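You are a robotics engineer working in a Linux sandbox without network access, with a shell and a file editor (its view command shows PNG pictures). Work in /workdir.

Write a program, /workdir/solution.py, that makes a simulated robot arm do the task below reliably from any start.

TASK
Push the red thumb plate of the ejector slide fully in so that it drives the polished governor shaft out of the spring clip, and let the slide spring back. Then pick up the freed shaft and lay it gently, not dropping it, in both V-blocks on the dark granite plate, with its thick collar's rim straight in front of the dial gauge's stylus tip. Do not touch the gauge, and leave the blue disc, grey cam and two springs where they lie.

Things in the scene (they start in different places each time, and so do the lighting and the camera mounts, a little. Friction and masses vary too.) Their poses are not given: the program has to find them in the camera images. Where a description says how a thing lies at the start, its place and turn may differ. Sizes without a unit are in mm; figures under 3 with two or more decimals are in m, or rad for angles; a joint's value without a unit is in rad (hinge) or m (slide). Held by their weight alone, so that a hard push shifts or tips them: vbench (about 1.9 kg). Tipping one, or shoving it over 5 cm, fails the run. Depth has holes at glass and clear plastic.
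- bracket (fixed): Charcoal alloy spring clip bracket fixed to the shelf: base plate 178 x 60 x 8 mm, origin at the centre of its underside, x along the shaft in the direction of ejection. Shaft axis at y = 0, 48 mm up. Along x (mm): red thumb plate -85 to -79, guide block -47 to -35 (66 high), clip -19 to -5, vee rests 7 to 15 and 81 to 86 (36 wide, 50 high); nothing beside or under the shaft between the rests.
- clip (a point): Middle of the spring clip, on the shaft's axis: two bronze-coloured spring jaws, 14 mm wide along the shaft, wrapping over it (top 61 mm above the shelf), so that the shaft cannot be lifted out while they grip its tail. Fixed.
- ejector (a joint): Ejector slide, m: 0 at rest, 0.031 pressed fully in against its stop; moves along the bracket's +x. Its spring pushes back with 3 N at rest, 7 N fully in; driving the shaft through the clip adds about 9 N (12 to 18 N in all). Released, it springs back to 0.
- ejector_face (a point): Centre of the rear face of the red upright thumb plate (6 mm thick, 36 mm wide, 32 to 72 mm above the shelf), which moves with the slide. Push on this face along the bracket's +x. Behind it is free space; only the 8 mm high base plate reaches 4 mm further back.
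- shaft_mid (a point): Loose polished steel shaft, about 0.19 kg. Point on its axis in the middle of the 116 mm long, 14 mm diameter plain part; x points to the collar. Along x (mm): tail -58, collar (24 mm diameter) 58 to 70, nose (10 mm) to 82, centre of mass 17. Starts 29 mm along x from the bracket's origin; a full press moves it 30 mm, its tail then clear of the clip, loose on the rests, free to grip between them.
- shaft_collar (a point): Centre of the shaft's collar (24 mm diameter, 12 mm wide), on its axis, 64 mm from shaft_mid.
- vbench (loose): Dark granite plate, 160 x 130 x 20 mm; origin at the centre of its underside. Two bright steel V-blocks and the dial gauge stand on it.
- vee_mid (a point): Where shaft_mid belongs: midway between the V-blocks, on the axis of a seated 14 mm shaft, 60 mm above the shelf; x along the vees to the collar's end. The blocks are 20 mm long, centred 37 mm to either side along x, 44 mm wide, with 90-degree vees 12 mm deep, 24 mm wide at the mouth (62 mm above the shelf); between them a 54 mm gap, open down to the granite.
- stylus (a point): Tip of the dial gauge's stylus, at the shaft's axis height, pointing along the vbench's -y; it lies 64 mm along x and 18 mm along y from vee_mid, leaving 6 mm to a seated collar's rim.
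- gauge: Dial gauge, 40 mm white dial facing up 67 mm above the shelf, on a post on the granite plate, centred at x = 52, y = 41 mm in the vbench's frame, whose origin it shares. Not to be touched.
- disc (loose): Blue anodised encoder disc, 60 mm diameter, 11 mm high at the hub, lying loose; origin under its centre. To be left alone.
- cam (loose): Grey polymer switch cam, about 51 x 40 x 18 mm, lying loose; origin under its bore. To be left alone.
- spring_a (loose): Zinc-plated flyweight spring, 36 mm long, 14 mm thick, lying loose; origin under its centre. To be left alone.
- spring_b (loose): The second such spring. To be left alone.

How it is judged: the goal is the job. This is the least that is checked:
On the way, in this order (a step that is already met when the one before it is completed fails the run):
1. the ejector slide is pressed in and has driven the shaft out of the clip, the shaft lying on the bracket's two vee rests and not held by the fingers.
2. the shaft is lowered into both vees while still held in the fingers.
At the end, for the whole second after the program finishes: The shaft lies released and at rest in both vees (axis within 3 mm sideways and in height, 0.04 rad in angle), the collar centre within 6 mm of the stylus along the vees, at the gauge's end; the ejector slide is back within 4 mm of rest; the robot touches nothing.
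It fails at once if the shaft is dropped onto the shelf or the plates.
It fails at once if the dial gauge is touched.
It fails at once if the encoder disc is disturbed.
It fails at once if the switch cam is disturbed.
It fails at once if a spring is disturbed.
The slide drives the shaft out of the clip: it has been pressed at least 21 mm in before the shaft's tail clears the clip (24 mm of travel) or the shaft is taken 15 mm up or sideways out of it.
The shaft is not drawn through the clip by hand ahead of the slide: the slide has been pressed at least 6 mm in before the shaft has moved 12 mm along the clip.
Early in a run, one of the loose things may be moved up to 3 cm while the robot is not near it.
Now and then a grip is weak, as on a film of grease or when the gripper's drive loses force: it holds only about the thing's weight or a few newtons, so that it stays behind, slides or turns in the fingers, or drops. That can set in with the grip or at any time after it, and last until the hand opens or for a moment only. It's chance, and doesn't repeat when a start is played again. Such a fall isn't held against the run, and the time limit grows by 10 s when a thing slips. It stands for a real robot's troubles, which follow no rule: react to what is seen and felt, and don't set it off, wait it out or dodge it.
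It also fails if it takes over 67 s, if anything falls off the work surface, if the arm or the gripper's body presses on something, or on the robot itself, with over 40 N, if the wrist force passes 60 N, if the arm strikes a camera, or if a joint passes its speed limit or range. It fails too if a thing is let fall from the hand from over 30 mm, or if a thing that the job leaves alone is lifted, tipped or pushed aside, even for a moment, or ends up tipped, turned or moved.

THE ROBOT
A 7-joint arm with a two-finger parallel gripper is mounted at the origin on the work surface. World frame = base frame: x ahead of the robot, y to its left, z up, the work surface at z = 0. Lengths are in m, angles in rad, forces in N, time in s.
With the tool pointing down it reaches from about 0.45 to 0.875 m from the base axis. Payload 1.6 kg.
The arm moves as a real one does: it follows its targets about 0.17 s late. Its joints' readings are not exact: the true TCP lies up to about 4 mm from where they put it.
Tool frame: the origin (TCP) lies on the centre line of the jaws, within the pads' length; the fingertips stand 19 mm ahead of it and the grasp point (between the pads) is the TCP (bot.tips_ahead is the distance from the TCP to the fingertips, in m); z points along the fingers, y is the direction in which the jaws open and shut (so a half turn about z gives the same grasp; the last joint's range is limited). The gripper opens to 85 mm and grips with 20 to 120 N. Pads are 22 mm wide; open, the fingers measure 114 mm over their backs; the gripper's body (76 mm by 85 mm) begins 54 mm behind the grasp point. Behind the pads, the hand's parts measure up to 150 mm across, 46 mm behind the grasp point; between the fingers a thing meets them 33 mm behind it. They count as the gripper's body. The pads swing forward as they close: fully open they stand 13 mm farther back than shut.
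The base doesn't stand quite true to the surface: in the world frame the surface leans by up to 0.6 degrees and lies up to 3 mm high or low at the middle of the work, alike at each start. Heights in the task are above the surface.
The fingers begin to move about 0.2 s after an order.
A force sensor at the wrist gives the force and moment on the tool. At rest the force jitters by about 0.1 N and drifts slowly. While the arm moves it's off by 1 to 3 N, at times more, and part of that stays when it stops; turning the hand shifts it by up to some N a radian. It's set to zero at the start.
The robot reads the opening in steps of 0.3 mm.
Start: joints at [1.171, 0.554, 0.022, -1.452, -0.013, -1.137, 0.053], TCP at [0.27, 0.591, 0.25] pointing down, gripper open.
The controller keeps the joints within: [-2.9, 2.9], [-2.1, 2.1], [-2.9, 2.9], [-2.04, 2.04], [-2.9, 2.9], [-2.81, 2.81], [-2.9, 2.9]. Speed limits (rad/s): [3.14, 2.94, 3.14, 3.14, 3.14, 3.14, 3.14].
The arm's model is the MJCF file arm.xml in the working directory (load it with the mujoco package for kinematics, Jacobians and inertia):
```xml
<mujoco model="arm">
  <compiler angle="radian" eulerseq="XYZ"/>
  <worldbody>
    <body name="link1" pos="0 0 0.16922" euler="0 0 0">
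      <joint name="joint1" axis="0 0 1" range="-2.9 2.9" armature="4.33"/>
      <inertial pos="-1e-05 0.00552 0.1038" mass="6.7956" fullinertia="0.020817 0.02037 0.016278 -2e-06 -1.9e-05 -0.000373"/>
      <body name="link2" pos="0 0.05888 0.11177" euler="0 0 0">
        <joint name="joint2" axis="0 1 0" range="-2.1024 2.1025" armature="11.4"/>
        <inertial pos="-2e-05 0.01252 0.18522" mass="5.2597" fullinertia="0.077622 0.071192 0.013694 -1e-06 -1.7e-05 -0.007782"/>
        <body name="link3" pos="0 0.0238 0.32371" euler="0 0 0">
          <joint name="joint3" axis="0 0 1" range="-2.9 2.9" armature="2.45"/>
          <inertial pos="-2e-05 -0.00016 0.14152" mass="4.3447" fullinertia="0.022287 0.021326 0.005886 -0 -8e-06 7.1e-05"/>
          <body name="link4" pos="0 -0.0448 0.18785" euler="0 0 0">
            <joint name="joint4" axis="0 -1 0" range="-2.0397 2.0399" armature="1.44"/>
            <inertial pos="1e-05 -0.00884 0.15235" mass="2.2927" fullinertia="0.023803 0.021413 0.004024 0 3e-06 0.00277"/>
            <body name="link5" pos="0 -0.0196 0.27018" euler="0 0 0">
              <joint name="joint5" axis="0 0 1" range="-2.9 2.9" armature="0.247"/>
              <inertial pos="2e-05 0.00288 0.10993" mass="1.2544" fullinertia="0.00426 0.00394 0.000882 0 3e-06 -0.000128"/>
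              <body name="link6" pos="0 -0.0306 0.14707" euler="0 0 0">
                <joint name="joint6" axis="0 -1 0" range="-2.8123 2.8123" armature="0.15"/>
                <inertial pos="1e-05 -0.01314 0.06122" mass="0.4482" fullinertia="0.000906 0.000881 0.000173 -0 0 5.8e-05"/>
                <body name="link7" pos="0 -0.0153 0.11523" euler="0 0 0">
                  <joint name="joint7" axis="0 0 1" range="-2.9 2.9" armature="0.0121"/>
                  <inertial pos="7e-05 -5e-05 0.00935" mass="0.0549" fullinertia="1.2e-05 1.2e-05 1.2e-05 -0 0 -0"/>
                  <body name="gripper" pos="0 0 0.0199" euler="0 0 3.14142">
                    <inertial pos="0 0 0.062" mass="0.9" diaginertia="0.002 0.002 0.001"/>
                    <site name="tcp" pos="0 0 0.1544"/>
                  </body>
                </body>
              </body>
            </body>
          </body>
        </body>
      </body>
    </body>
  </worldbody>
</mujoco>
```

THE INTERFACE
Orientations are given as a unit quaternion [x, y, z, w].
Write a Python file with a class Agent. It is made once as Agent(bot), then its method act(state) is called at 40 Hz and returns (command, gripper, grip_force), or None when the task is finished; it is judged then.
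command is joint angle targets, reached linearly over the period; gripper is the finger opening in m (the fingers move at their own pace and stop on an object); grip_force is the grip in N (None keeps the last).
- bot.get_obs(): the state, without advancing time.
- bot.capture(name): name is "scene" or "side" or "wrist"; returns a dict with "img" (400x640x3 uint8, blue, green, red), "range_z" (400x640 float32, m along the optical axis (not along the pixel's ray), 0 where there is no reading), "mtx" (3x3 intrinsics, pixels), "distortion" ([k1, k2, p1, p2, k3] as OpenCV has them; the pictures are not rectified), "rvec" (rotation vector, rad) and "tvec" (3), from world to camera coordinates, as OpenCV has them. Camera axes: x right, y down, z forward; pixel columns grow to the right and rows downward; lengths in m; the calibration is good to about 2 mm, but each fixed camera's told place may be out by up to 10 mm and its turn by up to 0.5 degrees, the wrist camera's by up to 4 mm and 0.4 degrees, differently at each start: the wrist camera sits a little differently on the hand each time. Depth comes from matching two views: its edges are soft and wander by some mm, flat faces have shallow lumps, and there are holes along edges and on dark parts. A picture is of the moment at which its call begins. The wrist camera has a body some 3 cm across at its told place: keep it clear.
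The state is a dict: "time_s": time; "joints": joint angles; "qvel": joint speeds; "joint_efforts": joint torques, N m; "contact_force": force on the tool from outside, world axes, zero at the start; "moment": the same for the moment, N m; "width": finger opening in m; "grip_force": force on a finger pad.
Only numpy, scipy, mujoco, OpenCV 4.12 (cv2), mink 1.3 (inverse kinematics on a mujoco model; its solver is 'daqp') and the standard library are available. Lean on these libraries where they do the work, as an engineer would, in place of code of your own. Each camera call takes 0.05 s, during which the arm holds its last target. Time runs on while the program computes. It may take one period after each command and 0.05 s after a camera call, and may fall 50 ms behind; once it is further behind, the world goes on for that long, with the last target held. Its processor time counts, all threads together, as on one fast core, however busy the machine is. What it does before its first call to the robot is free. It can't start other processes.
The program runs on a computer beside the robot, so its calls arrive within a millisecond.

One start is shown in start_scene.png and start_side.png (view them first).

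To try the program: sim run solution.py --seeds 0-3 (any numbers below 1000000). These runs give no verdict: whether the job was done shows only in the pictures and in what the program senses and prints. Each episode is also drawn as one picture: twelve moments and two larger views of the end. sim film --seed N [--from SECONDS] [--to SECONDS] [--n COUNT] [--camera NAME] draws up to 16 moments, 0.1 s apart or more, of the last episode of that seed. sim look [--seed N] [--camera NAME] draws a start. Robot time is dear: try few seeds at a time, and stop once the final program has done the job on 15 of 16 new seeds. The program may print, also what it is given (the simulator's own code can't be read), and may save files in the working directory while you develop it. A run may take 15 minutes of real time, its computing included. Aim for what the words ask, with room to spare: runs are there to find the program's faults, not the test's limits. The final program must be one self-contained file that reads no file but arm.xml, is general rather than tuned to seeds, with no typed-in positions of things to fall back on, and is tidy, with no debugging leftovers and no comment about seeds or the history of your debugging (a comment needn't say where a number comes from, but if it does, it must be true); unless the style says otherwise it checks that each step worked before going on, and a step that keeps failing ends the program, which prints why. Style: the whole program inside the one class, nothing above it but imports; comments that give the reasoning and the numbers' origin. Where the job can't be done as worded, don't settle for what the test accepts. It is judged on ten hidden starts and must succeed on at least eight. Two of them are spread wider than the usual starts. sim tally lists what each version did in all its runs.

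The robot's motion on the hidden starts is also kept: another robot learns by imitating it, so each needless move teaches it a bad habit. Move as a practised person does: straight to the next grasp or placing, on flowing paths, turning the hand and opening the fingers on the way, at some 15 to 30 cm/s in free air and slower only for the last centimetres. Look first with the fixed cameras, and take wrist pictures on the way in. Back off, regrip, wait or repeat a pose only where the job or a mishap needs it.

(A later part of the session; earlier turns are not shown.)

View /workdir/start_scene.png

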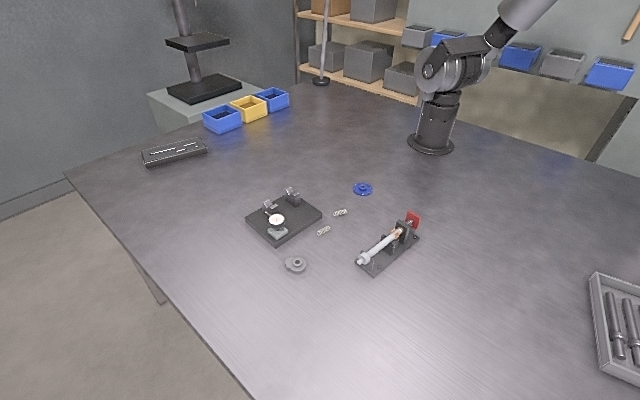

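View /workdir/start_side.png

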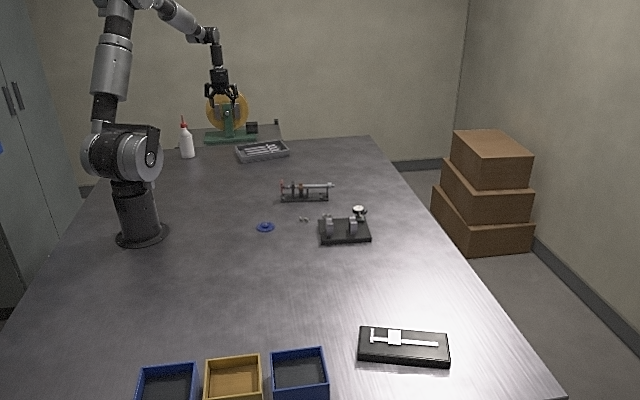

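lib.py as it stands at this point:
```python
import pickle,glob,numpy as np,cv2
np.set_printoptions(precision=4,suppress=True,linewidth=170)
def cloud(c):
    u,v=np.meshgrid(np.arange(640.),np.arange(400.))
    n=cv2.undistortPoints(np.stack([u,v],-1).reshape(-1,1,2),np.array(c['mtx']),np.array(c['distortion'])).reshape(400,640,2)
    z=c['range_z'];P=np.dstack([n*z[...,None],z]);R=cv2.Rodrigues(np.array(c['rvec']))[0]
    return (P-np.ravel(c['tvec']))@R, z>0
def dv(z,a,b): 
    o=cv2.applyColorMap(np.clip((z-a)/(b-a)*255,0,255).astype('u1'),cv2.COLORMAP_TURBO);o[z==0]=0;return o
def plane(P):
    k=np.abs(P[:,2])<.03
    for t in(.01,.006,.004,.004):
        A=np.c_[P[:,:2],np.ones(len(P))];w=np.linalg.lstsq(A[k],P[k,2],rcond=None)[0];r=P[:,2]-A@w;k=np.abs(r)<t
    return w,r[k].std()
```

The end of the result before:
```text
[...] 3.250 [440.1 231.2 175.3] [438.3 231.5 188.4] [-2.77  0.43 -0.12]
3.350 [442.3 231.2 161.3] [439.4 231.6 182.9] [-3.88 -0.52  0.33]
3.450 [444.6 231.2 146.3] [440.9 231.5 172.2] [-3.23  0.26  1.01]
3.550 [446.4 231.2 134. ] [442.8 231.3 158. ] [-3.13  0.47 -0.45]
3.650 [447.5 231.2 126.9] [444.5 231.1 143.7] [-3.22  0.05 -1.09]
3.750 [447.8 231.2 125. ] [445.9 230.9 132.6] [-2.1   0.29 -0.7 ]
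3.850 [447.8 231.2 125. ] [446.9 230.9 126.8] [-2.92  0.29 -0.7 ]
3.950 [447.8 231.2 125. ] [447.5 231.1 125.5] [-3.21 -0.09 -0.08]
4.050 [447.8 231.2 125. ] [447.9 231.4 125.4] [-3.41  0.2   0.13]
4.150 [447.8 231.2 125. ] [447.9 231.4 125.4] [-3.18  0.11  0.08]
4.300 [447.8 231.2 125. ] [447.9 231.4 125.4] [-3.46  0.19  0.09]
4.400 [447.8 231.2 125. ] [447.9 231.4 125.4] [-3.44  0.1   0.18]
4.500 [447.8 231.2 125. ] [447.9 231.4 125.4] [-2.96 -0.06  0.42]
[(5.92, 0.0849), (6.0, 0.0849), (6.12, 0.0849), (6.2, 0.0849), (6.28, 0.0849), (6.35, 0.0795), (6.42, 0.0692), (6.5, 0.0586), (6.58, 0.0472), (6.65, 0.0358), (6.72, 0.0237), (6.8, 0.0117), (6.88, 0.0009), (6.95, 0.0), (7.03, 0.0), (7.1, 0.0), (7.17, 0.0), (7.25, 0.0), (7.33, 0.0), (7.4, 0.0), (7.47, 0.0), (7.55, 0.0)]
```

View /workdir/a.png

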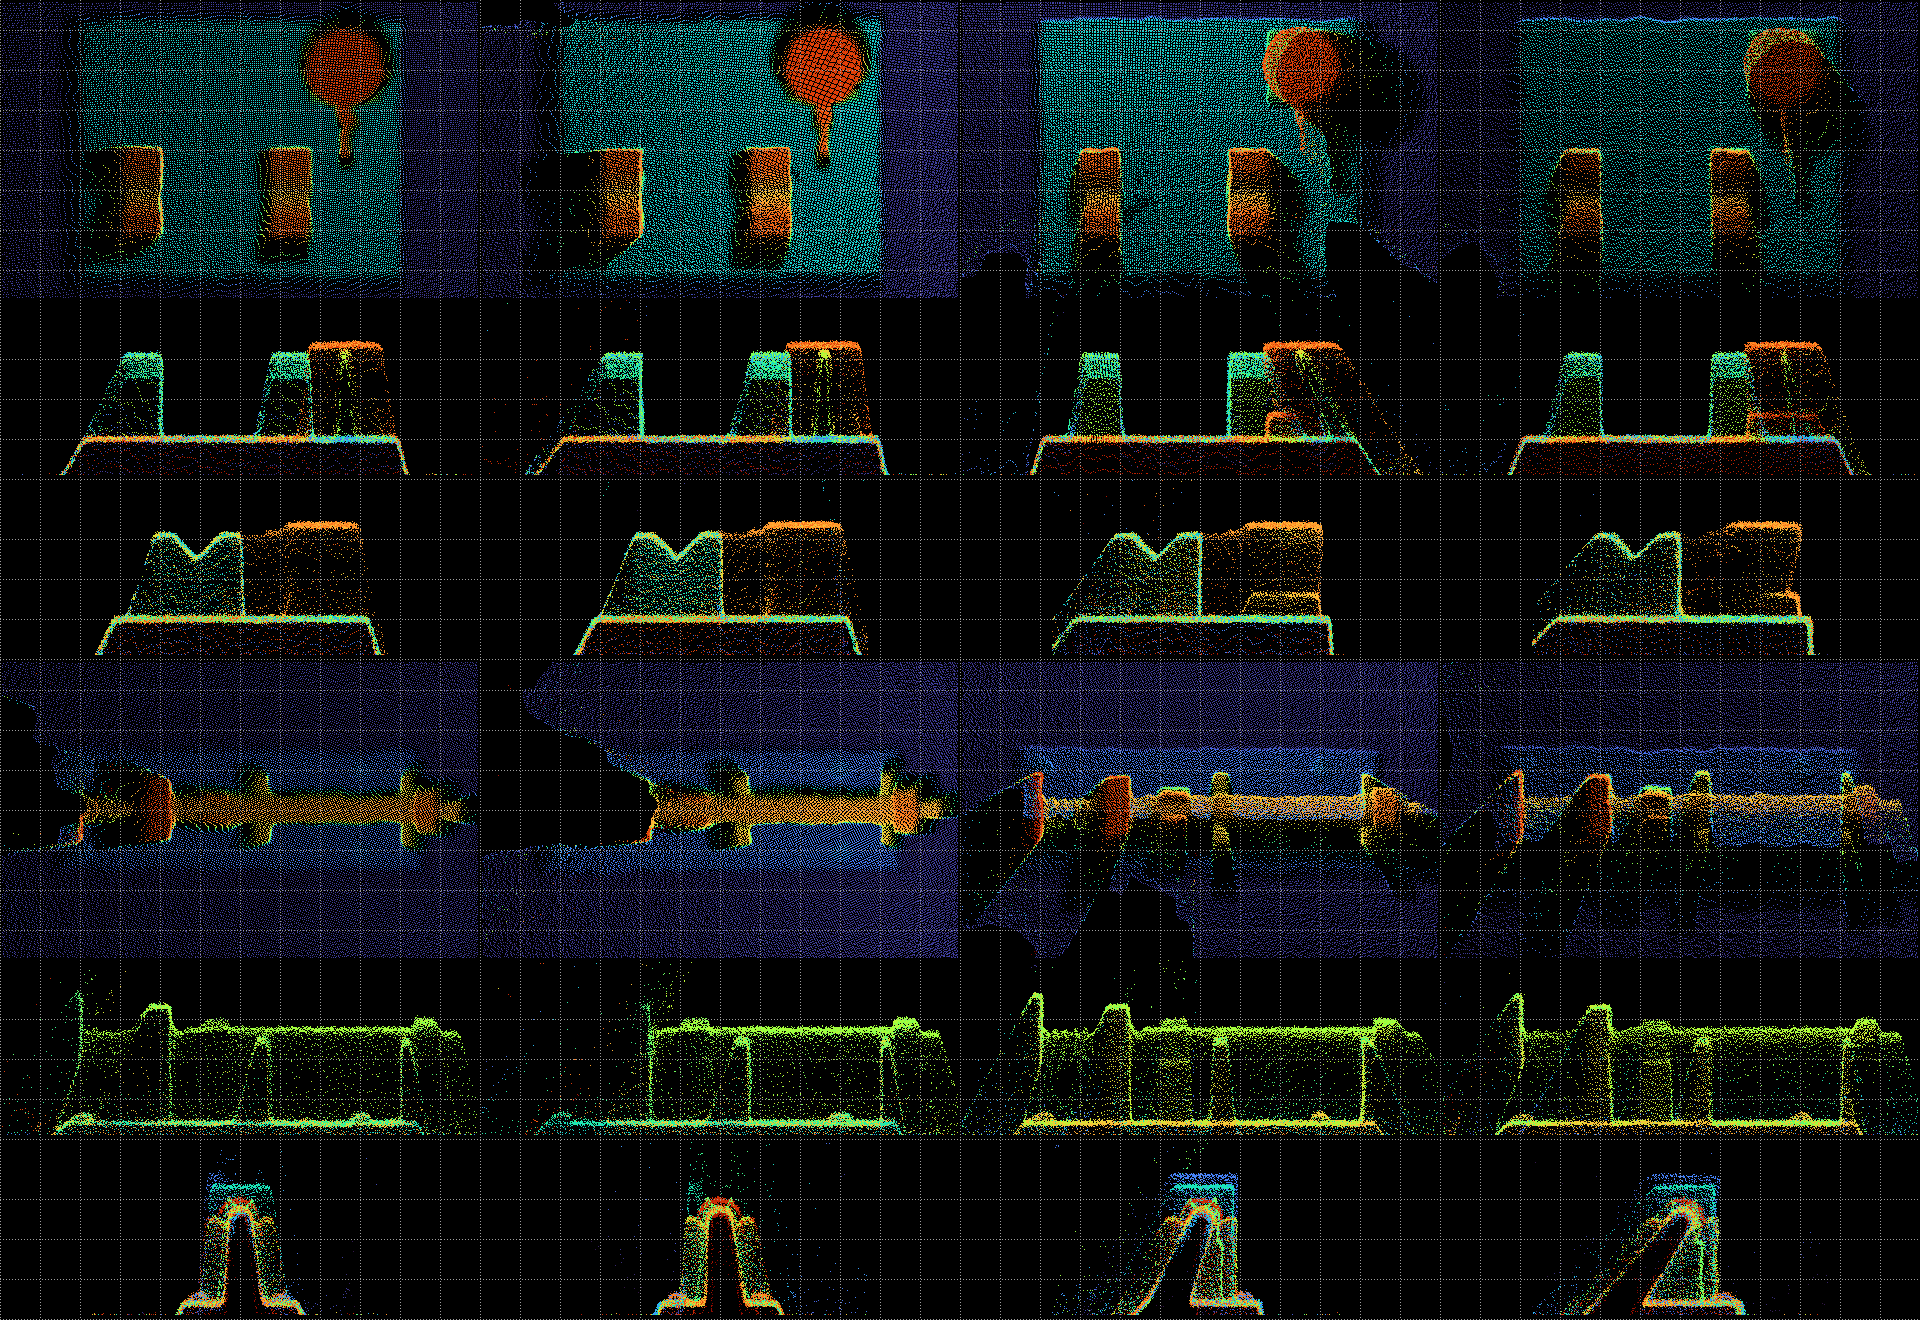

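```bash
cd /workdir; cat > v4.py <<'E'
from lib import *
import mujoco
m=mujoco.MjModel.from_xml_path('arm.xml');dd=mujoco.MjData(m)
def tool(c,q):
    dd.qpos[:]=q;mujoco.mj_kinematics(m,dd);P,ok=cloud(c);return ((P[ok]-dd.site_xpos[0])@dd.site_xmat[0].reshape(3,3))*1000
cs=[]
for f in sorted(glob.glob('data/p0*'))[:4]:
    d=pickle.load(open(f,'rb'));cs.append((d['wrist'],d['st']))
for f in sorted(glob.glob('data/p1*')):
    d=pickle.load(open(f,'rb'));cs+=[d['caps'][1],d['caps'][5]]
o=[]
for c,st in cs:
    L=tool(c,st['joints']);L=L[(abs(L[:,0])<29)&(abs(L[:,1])<59)&(abs(L[:,2])<29)]
    A=np.zeros((240,480));L=L[np.argsort(L[:,0])];A[(120+L[:,2]*4).astype(int),(240+L[:,1]*4).astype(int)]=L[:,0]+20
    K=L[L[:,2]>-15];B=np.zeros((240,480));B[(120-K[:,0]*4).astype(int),(240+K[:,1]*4).astype(int)]=K[:,2]+20
    im=np.vstack([dv(A,0,40),dv(B,0,40)]);im[::3,::40]=160;im[::40,::3]=160;o.append(im)
cv2.imwrite('a.png',np.vstack([np.hstack(o[:4]),np.hstack(o[4:])]))
cv2.imwrite('b.png',np.vstack([cv2.resize((255*(cs[i][0]['img'][220:340,200:520]/255)**.5).astype('u1'),None,fx=4,fy=4,interpolation=cv2.INTER_CUBIC) for i in(4,5)]))
E
python3 v4.py
```

View /workdir/a.png

View /workdir/b.png

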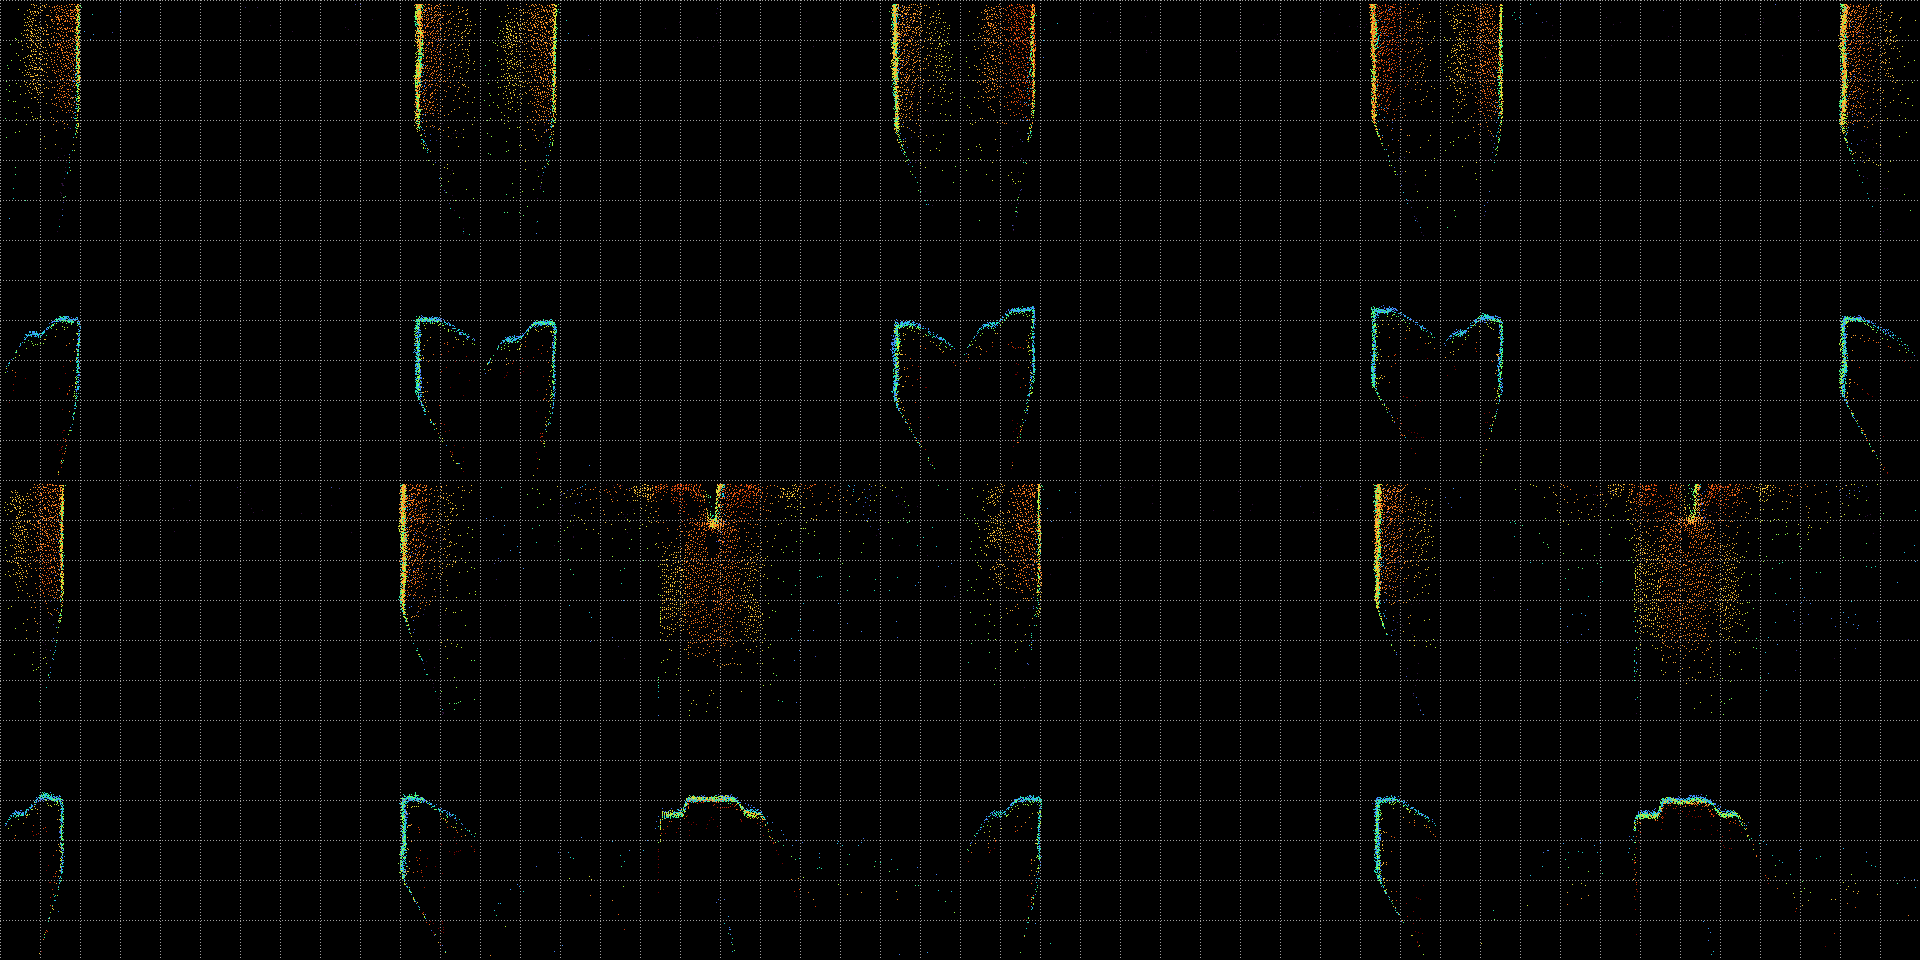

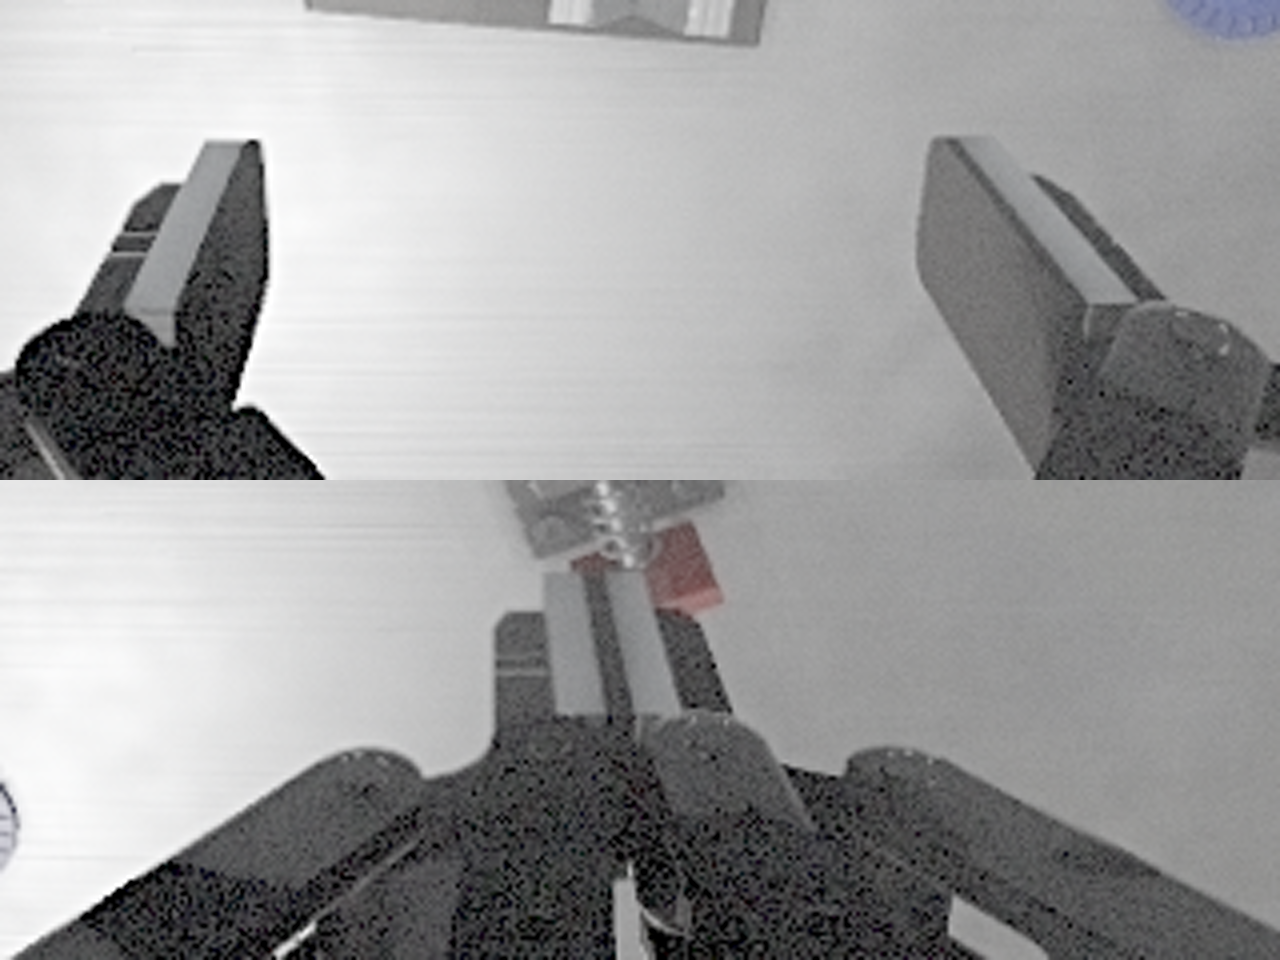

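```bash
cd /workdir; cat > solution.py <<'E'
from collections import deque
from functools import reduce

import cv2
import mink
import mujoco
import numpy as np
from scipy.interpolate import BSpline
from scipy.spatial.transform import Rotation


class Agent:
    """Ejects the governor shaft from its clip and lays it in the V-blocks.

    The job is a generator that yields one command per control period. The fixed cameras find
    the two fixtures roughly; wrist pictures taken on the move refine them, and the path bends
    toward the refined goal. The slide's stop and the seat in the vees are found by force.

    Things have 4 x 4 poses in the task's own frames. The hand has a five-number pose
    (x, y, z, yaw, lean): its x axis points to the camera's side, its z axis up the arm, and a
    positive lean tips the wrist toward +x. Lengths are in m, except in the shape models (mm).
    """

    class Mishap(Exception):
        """A step did not work; the job goes on from whatever is then seen."""

    class Hopeless(Exception):
        """The job cannot go on."""

    DT = 0.025
    CRUISE = 0.28          # m/s in free air
    ACCEL = 0.7            # m/s^2, along the path and round its bends
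    VOXEL = 1.5            # mm, grid of the shape models
    TRIES = 5

    PAD_HALF = 0.011       # half the pads' 22 mm width
    OPENING = 0.036        # leaves 11 mm on each side of the 14 mm shaft
    GRIP = 60.0            # N; ample for the 1.9 N shaft held 10 mm off its centre of mass
    # The grip is as near the centre of mass (17 mm) as the bracket allows: the far rest begins
    # 22 mm along the ejected shaft, which leaves 4 mm beside the pads.
    GRIP_AT = 0.007
    CARRY_HEIGHT = 0.125   # shaft axis; the collar then clears the 72 mm thumb plate by 40 mm

    PLATE_X = -0.085       # rear face of the thumb plate, bracket frame
    STROKE = 0.031
    PRESS_HEIGHT = 0.065   # TCP; the fingertips then reach 26 mm down the 40 mm plate
    # shaft_mid in the vbench's frame: x follows from the gauge's and the stylus's given places,
    # y was measured in wrist depth pictures.
    VEE_MID = np.array([-0.012, -0.022, 0.060])

    def __init__(self, bot):
        cv2.setNumThreads(1)
        self.bot = bot
        model = mujoco.MjModel.from_xml_path("arm.xml")
        self.arm = mink.Configuration(model)       # follows the commands
        self.sensed = mink.Configuration(model)    # follows the readings
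        self.tcp_task = mink.FrameTask("tcp", "site", position_cost=1.0, orientation_cost=0.5)
        # The spare joint is spent on keeping the elbow upright.
        self.elbow_task = mink.PostureTask(model, cost=[0, 0, 0.01, 0, 0, 0, 0])
        self.elbow_task.set_target(np.zeros(7))
        self.limits = [mink.ConfigurationLimit(model, min_distance_from_limits=0.02)]
        self.shapes = self.build_shapes()
        self.rays = {}
        self.camera_shift = np.zeros(3)
        self.forces = deque(maxlen=8)
        self.opening, self.speed = 0.085, 0.0
        self.bracket = self.bench = self.shaft = None
        self.held = None                           # the shaft's pose in the hand's frame
        self.script = self.job()

    def act(self, state):
        self.state = state
        self.forces.append(np.array(state["contact_force"]))
        try:
            return next(self.script, None)
        except self.Hopeless as reason:
            print(f"Stopped at {state['time_s']:.1f} s: {reason}")
            return None

    # ------------------------------------------------------------------ the job

    def job(self):
        self.arm.update(np.array(self.state["joints"]))
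        self.pose = self.pose_of(self.hand())
        self.calibrate_wrist_camera()
        self.survey()
        yield from self.eject()
        yield from self.pick(self.over_thumb_plate)
        yield from self.carry()
        yield from self.seat()
        yield from self.release()

    def eject(self):
        """Come down behind the thumb plate with the fingers shut and push it to its stop."""
        self.opening = 0.0
        touch = self.PLATE_X - self.PAD_HALF
        lean = self.least_lean(lambda a: [self.at(self.bracket, touch - 0.03, 0, 0.06, a)])

        def spot(x, z):
            return self.at(self.bracket, touch + x, 0, z, lean)

        def look(needed):
            if not self.refit_bracket(self.wrist_view(), "loaded") and needed:
                raise self.Mishap("the wrist camera did not find the bracket")

        z = self.PRESS_HEIGHT
        yield from self.follow(
            lambda: [spot(-0.015, 0.20), spot(-0.022, 0.11), spot(-0.022, z), spot(-0.006, z)],
            end_speed=0.045, looks=[(0.22, lambda: look(False)), (0.09, lambda: look(True))])

        forward, rest_force, x = self.bracket[:3, 0], self.force(8), -0.006
        while True:
            travel = self.local(self.bracket, self.hand()[:3, 3])[0] - touch
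            push = (rest_force - self.force(2)) @ forward
            if push > 28 or (push > 18 and travel > self.STROKE - 0.004):
                break
            if x > self.STROKE + 0.012:
                raise self.Mishap("the slide's stop was not felt")
            x += self.DT * np.interp(x, [0.020, 0.029], [0.045, 0.006])
            yield self.command(spot(x, z))
        self.speed = 0.0
        self.press_lean = lean
        self.shaft = self.bracket @ self.frame([0.059, 0, 0.048, 0, 0])

    def over_thumb_plate(self):
        touch = self.PLATE_X - self.PAD_HALF
        return [self.at(self.bracket, touch - 0.012, 0, 0.075, self.press_lean),
                self.at(self.bracket, touch - 0.012, 0, 0.125, self.press_lean)]

    def pick(self, lead_in):
        lean = self.least_lean(lambda a: [self.at(self.shaft, self.GRIP_AT, 0, 0, a),
                                          self.at(self.bench, *(self.VEE_MID - [0.03, 0, 0]), a)])

        def plan():
            grip = self.at(self.shaft, self.GRIP_AT, 0, 0, lean)
            return lead_in() + [grip + [0, 0, 0.085, 0, 0], grip + [0, 0, 0.03, 0, 0], grip]

        def spread():
            self.opening = self.OPENING

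        def look():
            view = self.wrist_view()
            self.refit_bracket(view, "bare")
            pose, score = self.fit_shaft(view, self.shaft)
            if score < 0.6:
                raise self.Mishap("the shaft is not where it was expected")
            self.shaft = pose

        yield from self.follow(plan, looks=[(0.22, spread), (0.075, look)])
        yield from self.wait(0.1)
        self.opening = 0.0
        yield from self.wait(0.8)
        self.held = np.linalg.inv(self.hand()) @ self.shaft

    def seated_pose(self, above=0.0):
        """The hand pose that puts the shaft, as it lies in the fingers, over the vees."""
        goal, held = self.at(self.bench, *self.VEE_MID), self.pose_of(self.held)
        pose = np.r_[0, 0, 0, goal[3:] - held[3:]]
        pose[:3] = goal[:3] - self.frame(pose)[:3, :3] @ held[:3] + [0, 0, above]
        return pose

    def carry(self):
        start = self.pose.copy()
        lifted = np.r_[start[:2], self.CARRY_HEIGHT + 0.015, start[3:]]

        def look():
            view = self.wrist_view()
            pose, score = self.fit_shaft(view, view["hand"] @ self.held)
            self.held = np.linalg.inv(view["hand"]) @ pose
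            self.refit_bench(view)

        yield from self.follow(
            lambda: [start + [0, 0, 0.04, 0, 0], lifted, self.seated_pose(0.08), self.seated_pose(0.04), self.seated_pose(0.005)],
            end_speed=0.012, looks=[(0.2, look), (0.1, look), (0.035, look)])

    def seat(self):
        above, rest_force = 0.005, self.force(8)
        while (self.force(2) - rest_force)[2] < 5:
            above -= 0.006 * self.DT
            if above < -0.006:
                raise self.Mishap("the vees were not felt")
            yield self.command(self.seated_pose(above))
        self.speed = 0.0

    def release(self):
        self.opening = self.OPENING
        yield from self.wait(0.6)
        start = self.pose.copy()
        yield from self.follow(lambda: [start + [0, 0, 0.04, 0, 0], start + [0, 0, 0.08, 0, 0]])
        yield from self.wait(0.2)
        view = self.wrist_view()
        self.refit_bench(view)
        self.shaft, score = self.fit_shaft(view, self.bench @ self.frame(np.r_[self.VEE_MID, 0, 0]))
        print(self.pose_of(np.linalg.inv(self.bench) @ self.shaft) - np.r_[self.VEE_MID, 0, 0], score)

    # ------------------------------------------------------------------ poses

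    @staticmethod
    def frame(pose):
        matrix = np.eye(4)
        matrix[:3, :3] = Rotation.from_euler("ZY", pose[3:5]).as_matrix()
        matrix[:3, 3] = pose[:3]
        return matrix

    @staticmethod
    def pose_of(frame):
        axis = frame[:3, 0]
        return np.r_[frame[:3, 3], np.arctan2(axis[1], axis[0]), -np.arcsin(np.clip(axis[2], -1, 1))]

    @staticmethod
    def local(frame, points):
        return (points - frame[:3, 3]) @ frame[:3, :3]

    def at(self, frame, x, y, z, lean=0.0):
        """The hand pose at a point of a thing's frame, lined up with that thing's x axis."""
        return self.pose_of(frame) + np.r_[frame[:3, :3] @ [x, y, z], 0, lean]

    def hand(self):
        """The hand's frame according to the joint readings."""
        self.sensed.update(np.array(self.state["joints"]))
        tool = self.sensed.get_transform_frame_to_world("tcp", "site").as_matrix()
        return tool @ np.diag([1.0, -1, -1, 1])

    def force(self, periods):
        return np.mean(list(self.forces)[-periods:], axis=0)

    def least_lean(self, poses_for):
        """The smallest lean at which the elbow can fold far enough for all the poses.

        From arm.xml: the shoulder is 0.281 m up, the wrist 0.29 m behind the TCP, and the two
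        are 0.52 m apart with the elbow 0.08 rad short of its limit.
        """
        def fold(lean):
            wrists = [self.frame(pose) @ [0, 0, 0.29, 1] for pose in poses_for(lean)]
            return min(min(np.linalg.norm(w[:3] - [0, 0, 0.281]) for w in wrists), 0.52)

        return max(sorted(np.arange(-6, 14) * 0.04, key=abs), key=fold)

    # ------------------------------------------------------------------ motion

    def command(self, pose):
        self.pose = np.array(pose)
        tool = self.frame(pose) @ np.diag([1.0, -1, -1, 1])
        self.tcp_task.set_target(mink.SE3.from_matrix(tool))
        for _ in range(2):
            step = mink.solve_ik(self.arm, [self.tcp_task, self.elbow_task], 1.0, "daqp",
                                 damping=1e-6, limits=self.limits)
            self.arm.integrate_inplace(step, 1.0)
        return self.arm.q.copy(), self.opening, self.GRIP

    def wait(self, seconds):
        for _ in range(round(seconds / self.DT)):
            yield self.command(self.pose)

    def follow(self, plan, end_speed=0.0, looks=()):
        """Move along a spline whose control poses are given by plan().

        looks holds (distance left, function) pairs; after each, plan() is asked again and the
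        spline eases over to the new poses. The spline is laid out in polar coordinates, so
        that it swings round the base instead of cutting inside the arm's reach.
        """
        start, looks = self.pose.copy(), list(looks)

        def controls():
            poses = np.array([start] + plan())
            return np.c_[np.hypot(poses[:, 0], poses[:, 1]), np.arctan2(poses[:, 1], poses[:, 0]),
                         poses[:, 2:]]

        goal = controls()
        easing, current = goal.copy(), goal.copy()
        grid = np.linspace(0, 1, 300)
        knots = np.r_[0, 0, np.linspace(0, 1, len(goal) - 1), 1, 1]
        basis = BSpline.design_matrix(grid, knots, 2).toarray()
        done = 0.0

        def advance():
            nonlocal done
            easing[:] += 0.35 * (goal - easing)
            current[:] += 0.35 * (easing - current)
            polar = basis @ current
            path = np.c_[polar[:, 0] * np.cos(polar[:, 1]), polar[:, 0] * np.sin(polar[:, 1]),
                         polar[:, 2:]]
            # Turning counts as travel, which holds the wrist joints well under their limits.
            steps = np.diff(path, axis=0) * [1, 1, 1, 0.18, 0.25]
            lengths = np.linalg.norm(steps, axis=1) + 1e-9
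            arc = np.r_[0, np.cumsum(lengths)]
            bend = np.linalg.norm(np.diff(steps / lengths[:, None], axis=0), axis=1) / lengths[1:]
            squared = np.r_[self.CRUISE ** 2, np.minimum(self.ACCEL / (bend + 1e-9), self.CRUISE ** 2),
                            end_speed ** 2]
            # Braking is half as hard as speeding up, so the lagging arm arrives gently.
            squared = np.minimum.accumulate((squared + self.ACCEL * arc)[::-1])[::-1] - self.ACCEL * arc
            here = np.interp(done, grid, arc)
            allowed = np.sqrt(max(np.interp(here + self.speed * self.DT, arc, squared), 0.008 ** 2))
            self.speed = min(allowed, self.speed + self.ACCEL * self.DT)
            here += self.speed * self.DT
            done = np.interp(here, arc, grid)
            return [np.interp(done, grid, column) for column in path.T], arc[-1] - here

        left = np.inf
        while left > 0 or looks or np.abs(goal - current).max() > 2e-4:
            pose, left = advance()
            if looks and left < looks[0][0]:
                # A picture holds the target for two periods: run one period ahead before it
                # and catch up one after it, so that the arm keeps its pace.
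                yield self.command(advance()[0])
                looks.pop(0)[1]()
                goal = controls()
                advance()
            else:
                yield self.command(pose)
        self.speed = end_speed

    # ------------------------------------------------------------------ shapes

    def build_shapes(self):
        """Signed distance grids (mm) of the things.

        Sizes are the task's; those it leaves out (guide block and clip width, slide rod, gauge
        foot, post and stem) were read off wrist depth pictures. Solids that stand on the shelf
        go on below it, so that no point is ever matched to an underside.
        """
        def solid(*gaps):
            outside = np.sqrt(sum(np.maximum(gap, 0) ** 2 for gap in gaps))
            return outside + np.minimum(reduce(np.maximum, gaps), 0)

        def span(value, low, high):
            return np.maximum(low - value, value - high)

        def shaft(x, y, z):
            r = np.hypot(y, z)
            return [solid(span(x, -58, 70), r - 7), solid(span(x, 58, 70), r - 12),
                    solid(span(x, 58, 82), r - 5)]

        def bare(x, y, z):
            vee = (z - 38.1 - abs(y)) / np.sqrt(2)
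            rests = [np.maximum(solid(span(x, a, b), abs(y) - 18, z - 50), vee)
                     for a, b in ((7, 15), (81, 86))]
            return rests + [solid(abs(x) - 89, abs(y) - 30, z - 8),
                            solid(span(x, -85, -79), abs(y) - 18, span(z, 32, 72)),
                            solid(span(x, -47, -35), abs(y) - 16, z - 66),
                            solid(span(x, -19, -5), abs(y) - 10, z - 60),
                            solid(span(x, -80, -29), np.hypot(y, z - 48) - 6)]

        def loaded(x, y, z):
            return bare(x, y, z) + shaft(x - 29, y, z - 48)

        def bench(x, y, z):
            u, v = x - 1000 * self.VEE_MID[0], y - 1000 * self.VEE_MID[1]
            dial = np.hypot(x - 52, y - 41)
            blocks = solid(abs(abs(u) - 37) - 10, abs(v) - 22, z - 62)
            return [np.maximum(blocks, (z - 50 - abs(v)) / np.sqrt(2)),
                    solid(abs(x) - 80, abs(y) - 65, z - 20),
                    solid(dial - 20, span(z, 53, 67)),
                    solid(abs(x - 52) - 18, abs(y - 41) - 18, z - 32),
                    solid(dial - 6, z - 60),
                    solid(np.hypot(x - 52, z - 60) - 3, span(v, 18, 50))]

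        shapes = {}
        for parts, low, high in ((shaft, (-90, -36, -36), (114, 36, 36)),
                                 (bare, (-120, -60, 0), (120, 60, 90)),
                                 (loaded, (-120, -60, 0), (141, 60, 90)),
                                 (bench, (-120, -105, 0), (120, 105, 90))):
            axes = [np.arange(a, b, self.VOXEL, dtype=np.float32) for a, b in zip(low, high)]
            distance = reduce(np.minimum, parts(*np.meshgrid(*axes, indexing="ij", sparse=True)))
            field = np.stack([distance, *np.gradient(distance, self.VOXEL)], axis=-1)
            shapes[parts.__name__] = np.array(low), field.astype(np.float32)
        return shapes

    def distance(self, shape, local):
        """Signed distance (m) and outward normal for points given in a shape's frame."""
        low, field = self.shapes[shape]
        cell = (1000 * local - low) / self.VOXEL
        index = np.clip(np.rint(cell), 0, np.array(field.shape[:3]) - 1).astype(int)
        value = field[index[:, 0], index[:, 1], index[:, 2]]
        offset = (cell - index) * self.VOXEL
        on_grid = value[:, 0] + np.sum(value[:, 1:] * offset, axis=1)
        beyond = np.abs(offset).max(axis=1)
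        return np.where(beyond > self.VOXEL, value[:, 0] + beyond, on_grid) / 1000, value[:, 1:]

    def fit(self, shape, points, eye, pose, scales, free=(0, 1, 5)):
        """Robust Gauss-Newton fit of a shape to points, one step per outlier scale.

        free lists the motions allowed in the shape's frame: 0-2 shifts, 3-5 turns.
        """
        free = list(free)
        for scale in scales:
            local = self.local(pose, points)
            gap, normal = self.distance(shape, local)
            weight = 1 / (1 + (gap / scale) ** 2) ** 2
            if scale < 0.0025:
                # Depth smears behind every edge; a face turned from the camera can't be seen.
                weight *= np.sum(normal * (self.local(pose, eye) - local), axis=1) > 0
            # Turns are counted over a 50 mm arm, so that one damping suits all motions.
            slope = np.c_[normal, np.cross(local, normal) / 0.05][:, free]
            weighted = slope.T * weight
            step = np.zeros(6)
            step[free] = np.linalg.solve(weighted @ slope + 0.3 * np.eye(len(free)), weighted @ gap)
            move = np.eye(4)
            move[:3, :3], move[:3, 3] = cv2.Rodrigues(step[3:] / 0.05)[0], step[:3]
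            pose = pose @ move
        return pose

    # ------------------------------------------------------------------ seeing

    def cloud(self, camera, stride):
        """World points of one depth picture, and the place it was taken from."""
        shot = self.bot.capture(camera)
        depth = shot["range_z"]
        if camera not in self.rays:
            pixels = np.indices(depth.shape, dtype=np.float32)[::-1].reshape(2, -1).T
            flat = cv2.undistortPoints(np.ascontiguousarray(pixels)[:, None], np.array(shot["mtx"]),
                                       np.array(shot["distortion"]))
            self.rays[camera] = np.dstack([flat.reshape(*depth.shape, 2), np.ones_like(depth)])
        # A steep step between neighbours is the soft edge between two things, not a surface:
        # the bound is that of a face seen at 80 degrees.
        step = cv2.morphologyEx(depth, cv2.MORPH_GRADIENT, cv2.getStructuringElement(cv2.MORPH_CROSS, (3, 3)))
        good = (step < 11 * depth / shot["mtx"][0][0])[::stride, ::stride]
        seen = self.rays[camera][::stride, ::stride][good] * depth[::stride, ::stride][good, None]
        turn = cv2.Rodrigues(np.array(shot["rvec"], dtype=float))[0]
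        eye = -np.ravel(shot["tvec"]) @ turn
        return seen @ turn + eye, eye

    def view(self, points, eye):
        """Split a cloud into the shelf's plane and the points that stand above it."""
        reach = np.hypot(points[:, 0], points[:, 1])
        points = points[(reach > 0.2) & (reach < 1.0) & (points[:, 0] > 0.1) & (points[:, 2] > -0.03)]
        low = points[points[:, 2] < 0.025]
        low = low[::len(low) // 2000 + 1]
        if len(low) < 100:
            raise self.Mishap("the shelf is not in sight")
        rows, plane = np.c_[low[:, :2], np.ones(len(low))], np.array([0, 0, np.median(low[:, 2])])
        for band in (0.008, 0.004, 0.003):
            near = np.abs(low[:, 2] - rows @ plane) < band
            plane = np.linalg.lstsq(rows[near], low[near, 2], rcond=None)[0]
        height = points[:, 2] - points[:, :2] @ plane[:2] - plane[2]
        above = height > 0.005
        return {"points": points[above], "height": height[above], "eye": eye, "plane": plane}

    def wrist_view(self):
        hand = self.hand()
        points, eye = self.cloud("wrist", 2)
        shift = hand[:3, :3] @ self.camera_shift
        points += shift
        # Leave out the hand itself: the fingers, and the body behind them.
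        x, y, z = self.local(hand, points).T
        own = ((np.abs(x) < 0.018) & (z > -0.024) & (np.abs(y) < 0.08)) | ((x < 0.045) & (z > 0.018))
        return dict(self.view(points[~own], eye + shift), hand=hand)

    def calibrate_wrist_camera(self):
        """Measure the camera's mounting error on the open pads, whose place is known.

        Their inner faces lie evenly about y = 0 and their near edges at x = 11 mm.
        """
        x, y, z = self.local(self.hand(), self.cloud("wrist", 1)[0]).T
        half = self.state["width"] / 2
        faces, edges = [], []
        for side in (-1, 1):
            pad = (z > 0.002) & (z < 0.022) & (np.abs(x) < 0.02) & (np.abs(side * y - half) < 0.012)
            inner = pad & (np.abs(x) < 0.004) & (side * y < half + 0.006)
            if inner.sum() < 20:
                raise self.Hopeless("the wrist camera does not see the fingers")
            faces.append(np.median(y[inner]))
            edges.append(np.median(x[pad & (np.abs(side * (y - faces[-1]) - 0.0035) < 0.0015)]))
        self.camera_shift = np.array([self.PAD_HALF - np.mean(edges), -np.mean(faces), 0])

    def on_shelf(self, view, x, y, yaw):
        """The pose of a thing that stands on the shelf as this view sees it."""
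        a, b, c = view["plane"]
        pose = self.frame([x, y, a * x + b * y + c, yaw, 0])
        pose[:3, :3] = cv2.Rodrigues(np.array([b, -a, 0]))[0] @ pose[:3, :3]
        return pose

    def survey(self):
        """Find both fixtures anywhere on the shelf: try each shape, at every turn, on each heap."""
        view = self.view(*self.cloud("scene", 1))
        keep = (view["height"] > 0.012) & (view["height"] < 0.12)
        points, height = view["points"][keep], view["height"][keep]
        cells = np.floor((points[:, :2] + [0, 1]) / 0.01).astype(int)
        occupied = np.zeros((100, 200), np.uint8)
        occupied[cells[:, 0], cells[:, 1]] = 1
        labels = cv2.connectedComponents(cv2.dilate(occupied, np.ones((2, 2), np.uint8)))[1]
        labels = labels[cells[:, 0], cells[:, 1]]
        found = {"loaded": [], "bench": []}
        for label in np.unique(labels):
            heap, tops = points[labels == label], height[labels == label]
            if np.sum(tops > 0.04) < 30 or np.percentile(tops, 98) > 0.085:
                continue
            centre = cv2.minAreaRect(heap[:, :2].astype(np.float32))[0]
            heap = heap[::len(heap) // 200 + 1]
            for shape, fits in found.items():
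                for yaw in np.arange(12) * np.pi / 6:
                    pose = self.fit(shape, heap, view["eye"], self.on_shelf(view, *centre, yaw),
                                    np.geomspace(0.03, 0.004, 8))
                    gap = self.distance(shape, self.local(pose, heap))[0]
                    fits.append((np.mean(np.exp(-(gap / 0.004) ** 2)), label, pose))
        self.found = found
        self.bracket, self.bench = (max(fits, key=lambda f: f[0])[2] for fits in found.values())

    def refit(self, shape, view, pose, points):
        """A fixture's pose refined in one view, or None if too little of it fits."""
        pose = self.on_shelf(view, *self.pose_of(pose)[[0, 1, 3]])
        points = points[self.distance(shape, self.local(pose, points))[0] < 0.04]
        if len(points) < 300:
            return None
        points = points[::len(points) // 2500 + 1]
        pose = self.fit(shape, points[::3], view["eye"], pose, np.geomspace(0.03, 0.003, 10))
        pose = self.fit(shape, points, view["eye"], pose, [0.002] * 3 + [0.0012] * 5, (0, 1, 2, 5))
        local = self.local(pose, points)
        gap = self.distance(shape, local)[0]
        # Judge by the tall parts: a flat plate alone would fit in many places.
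        tall = (local[:, 2] > 0.035) & (gap < 0.015)
        hits = np.sum(tall & (np.abs(gap) < 0.002))
        self.quality = hits, tall.sum()
        return pose if hits > max(60, 0.7 * tall.sum()) else None

    def apart_from_shaft(self, view):
        if self.held is not None:
            shaft = view["hand"] @ self.held
        else:
            shaft = self.shaft
        if shaft is None:
            return view["points"]
        return view["points"][self.distance("shaft", self.local(shaft, view["points"]))[0] > 0.004]

    def refit_bracket(self, view, shape):
        pose = self.refit(shape, view, self.bracket, self.apart_from_shaft(view))
        if pose is not None:
            self.bracket = pose
        return pose is not None

    def refit_bench(self, view):
        pose = self.refit("bench", view, self.bench, self.apart_from_shaft(view))
        if pose is not None:
            self.bench = pose
        return pose is not None

    def fit_shaft(self, view, pose):
        points = view["points"]
        points = points[self.distance("shaft", self.local(pose, points))[0] < 0.015]
        for shape, frame in (("bare", self.bracket), ("bench", self.bench)):
            points = points[self.distance(shape, self.local(frame, points))[0] > 0.003]
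        if len(points) < 50:
            return pose, 0.0
        pose = self.fit("shaft", points, view["eye"], pose, np.r_[np.geomspace(0.01, 0.003, 6), [0.0015] * 6], (0, 1, 2, 4, 5))
        gap = self.distance("shaft", self.local(pose, points))[0]
        return self.frame(self.pose_of(pose)), np.mean(np.abs(gap) < 0.002)
E
cat > off.py <<'E'
from lib import *
import time
from solution import Agent
class Bot:
    def capture(s,n):return s.d[n]
b=Bot();t=time.time();a=Agent(b);print(time.time()-t)
def pp(T):return (a.pose_of(T)*1000).round(1)
for f in sorted(glob.glob('data/p[01]_*')):
    d=b.d=pickle.load(open(f,'rb'));a.state=d['st'];t=time.time();a.calibrate_wrist_camera();a.survey()
    print(f[-8:],a.camera_shift*1000,pp(a.bracket),pp(a.bench),'%.2f'%(time.time()-t))
    for k,v in a.found.items():
        v.sort(key=lambda x:-x[0]);o=[x for x in v if x[1]!=v[0][1]];y=[x for x in v if x[1]==v[0][1] and x[2][:3,0]@v[0][2][:3,0]<.9]
        print('    ',k,'%.2f other heap %.2f other yaw %.2f'%(v[0][0],o[0][0],y[0][0]),len(v)//12)
    for c,st in d.get('caps',[]):
        b.d={'wrist':c};a.state=st;t=time.time();v=a.wrist_view();t1=time.time()
        a.quality=0;r=a.refit_bracket(v,'loaded');q=a.quality;a.quality=0;t2=time.time();r2=a.refit_bench(v)
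        print('  ',r and pp(a.bracket),q,r2 and pp(a.bench),a.quality,'%.3f %.3f'%(t1-t,t2-t1))
E
python3 off.py
```

```text
0.48511219024658203
0768.pkl [0.8073 2.0801 0.    ] [ 570.2  127.     5.7 -288.8    4.7] [ 593.9 -221.4    4.   223.6    2.2] 0.29
     loaded 0.78 other heap 0.21 other yaw 0.53 3
     bench 0.84 other heap 0.33 other yaw 0.61 3
0275.pkl [1.8761 1.2206 0.    ] [ 533.1  201.7   -8.7 -350.5    0.2] [ 543.5  -88.7  -10.4 -408.7    0.5] 0.22
     loaded 0.81 other heap 0.17 other yaw 0.53 3
     bench 0.81 other heap 0.37 other yaw 0.57 3
5116.pkl [-1.4852  0.85    0.    ] [ 578.  -158.3   -4.9   64.7   -4.5] [ 596.7  207.9   -6.4 -284.8   -5.8] 0.19
     loaded 0.78 other heap 0.16 other yaw 0.48 3
     bench 0.84 other heap 0.33 other yaw 0.61 3
3359.pkl [ 0.5704 -1.9466  0.    ] [ 614.  -185.9   -7.8  358.4   -4.1] [448.  228.1  -7.7 -69.7  -3.6] 0.21
     loaded 0.66 other heap 0.16 other yaw 0.51 3
     bench 0.86 other heap 0.34 other yaw 0.56 3
5583.pkl [-3.6838  1.7038  0.    ] [ 448.9 -264.1    4.  -135.4   -0.4] [ 541.4  126.2    2.  -401.2   -1.8] 0.22
     loaded 0.75 other heap 0.19 other yaw 0.45 3
     bench 0.87 other heap 0.41 other yaw 0.67 3
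2628.pkl [-1.7699  0.9603  0.    ] [ 584.9  120.2    6.1 -339.5    2.6] [ 526.9 -294.6    7.2 -252.7    2.9] 0.24
     loaded 0.80 other heap 0.19 other yaw 0.49 3
     bench 0.82 other heap 0.36 other yaw 0.61 3
0999.pkl [-0.9646  2.0372  0.    ] [572.7 290.5  -1.4 -85.2  -6.4] [ 542.4 -130.5   -2.1 -140.1   -6.3] 0.21
     loaded 0.80 other heap 0.20 other yaw 0.49 3
     bench 0.85 other heap 0.30 other yaw 0.61 3
2616.pkl [-1.0063 -0.2721  0.    ] [ 564.2 -126.9    1.5 -143.5    1.7] [547.1 165.3   1.7 294.9   1.3] 0.22
     loaded 0.77 other heap 0.20 other yaw 0.48 3
     bench 0.86 other heap 0.33 other yaw 0.59 3
3104.pkl [ 0.5704 -1.9466  0.    ] [ 614.  -185.9   -7.8  358.4   -4.1] [448.  228.1  -7.7 -69.7  -3.6] 0.21
     loaded 0.66 other heap 0.16 other yaw 0.51 3
     bench 0.86 other heap 0.34 other yaw 0.56 3
   False 0 [443.9 235.8  -2.2 -91.3  -3.2] (np.int64(389), np.int64(394)) 0.012 0.002
   False 0 [469.2 226.3  -1.4 -92.7  -4.8] (np.int64(457), np.int64(466)) 0.011 0.001
   False 0 [468.8 226.4  -1.4 -94.8  -4.5] (np.int64(546), np.int64(547)) 0.010 0.002
   False 0 [469.2 225.1  -1.4 -93.8  -3.5] (np.int64(488), np.int64(489)) 0.012 0.002
   [ 604.9 -181.7   -0.7  349.6   -3.6] (np.int64(551), np.int64(583)) [472.7 226.6  -1.2 -92.1  -3.9] (np.int64(423), np.int64(433)) 0.011 0.009
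   [ 607.1 -180.3   -0.4  346.7   -4.8] (np.int64(788), np.int64(836)) [475.  227.5  -0.9 -94.1  -4.9] (np.int64(355), np.int64(384)) 0.015 0.014
   [ 607.1 -180.1   -0.3  342.    -5. ] (np.int64(529), np.int64(549)) False (np.int64(0), np.int64(0)) 0.010 0.007
   [ 607.3 -181.6   -0.4  352.1   -1.8] (np.int64(744), np.int64(780)) False 0 0.011 0.008
0197.pkl [0.8073 2.0801 0.    ] [ 570.2  127.     5.7 -288.8    4.7] [ 593.9 -221.4    4.   223.6    2.2] 0.19
     loaded 0.78 other heap 0.21 other yaw 0.53 3
     bench 0.84 other heap 0.33 other yaw 0.61 3
   [ 571.2  129.6   -0.6 -396.1    0. ] (np.int64(803), np.int64(874)) False 0 0.010 0.009
   [ 574.6  130.2    0.8 -395.7   -2.7] (np.int64(881), np.int64(928)) False (np.int64(17), np.int64(20)) 0.011 0.012
   [ 574.7  129.9    0.7 -393.3   -3. ] (np.int64(821), np.int64(845)) False 0 0.010 0.009
   [ 573.5  128.7    0.5 -394.3   -0.3] (np.int64(622), np.int64(658)) False 0 0.014 0.012
   [ 577.4  128.8    1.8 -399.3   -0.5] (np.int64(670), np.int64(709)) [ 603.6 -232.8    0.6  193.7   -2.5] (np.int64(478), np.int64(488)) 0.014 0.010
   [ 579.6  128.7    2.7 -399.7   -3.2] (np.int64(848), np.int64(932)) [ 605.2 -232.5    1.4  207.1   -6. ] (np.int64(450), np.int64(454)) 0.009 0.009
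   False (np.int64(0), np.int64(0)) [ 605.3 -232.6    1.2  205.6   -6.1] (np.int64(525), np.int64(525)) 0.012 0.006
   False 0 [ 604.3 -234.4    1.3  195.7    1.4] (np.int64(414), np.int64(417)) 0.009 0.001
```

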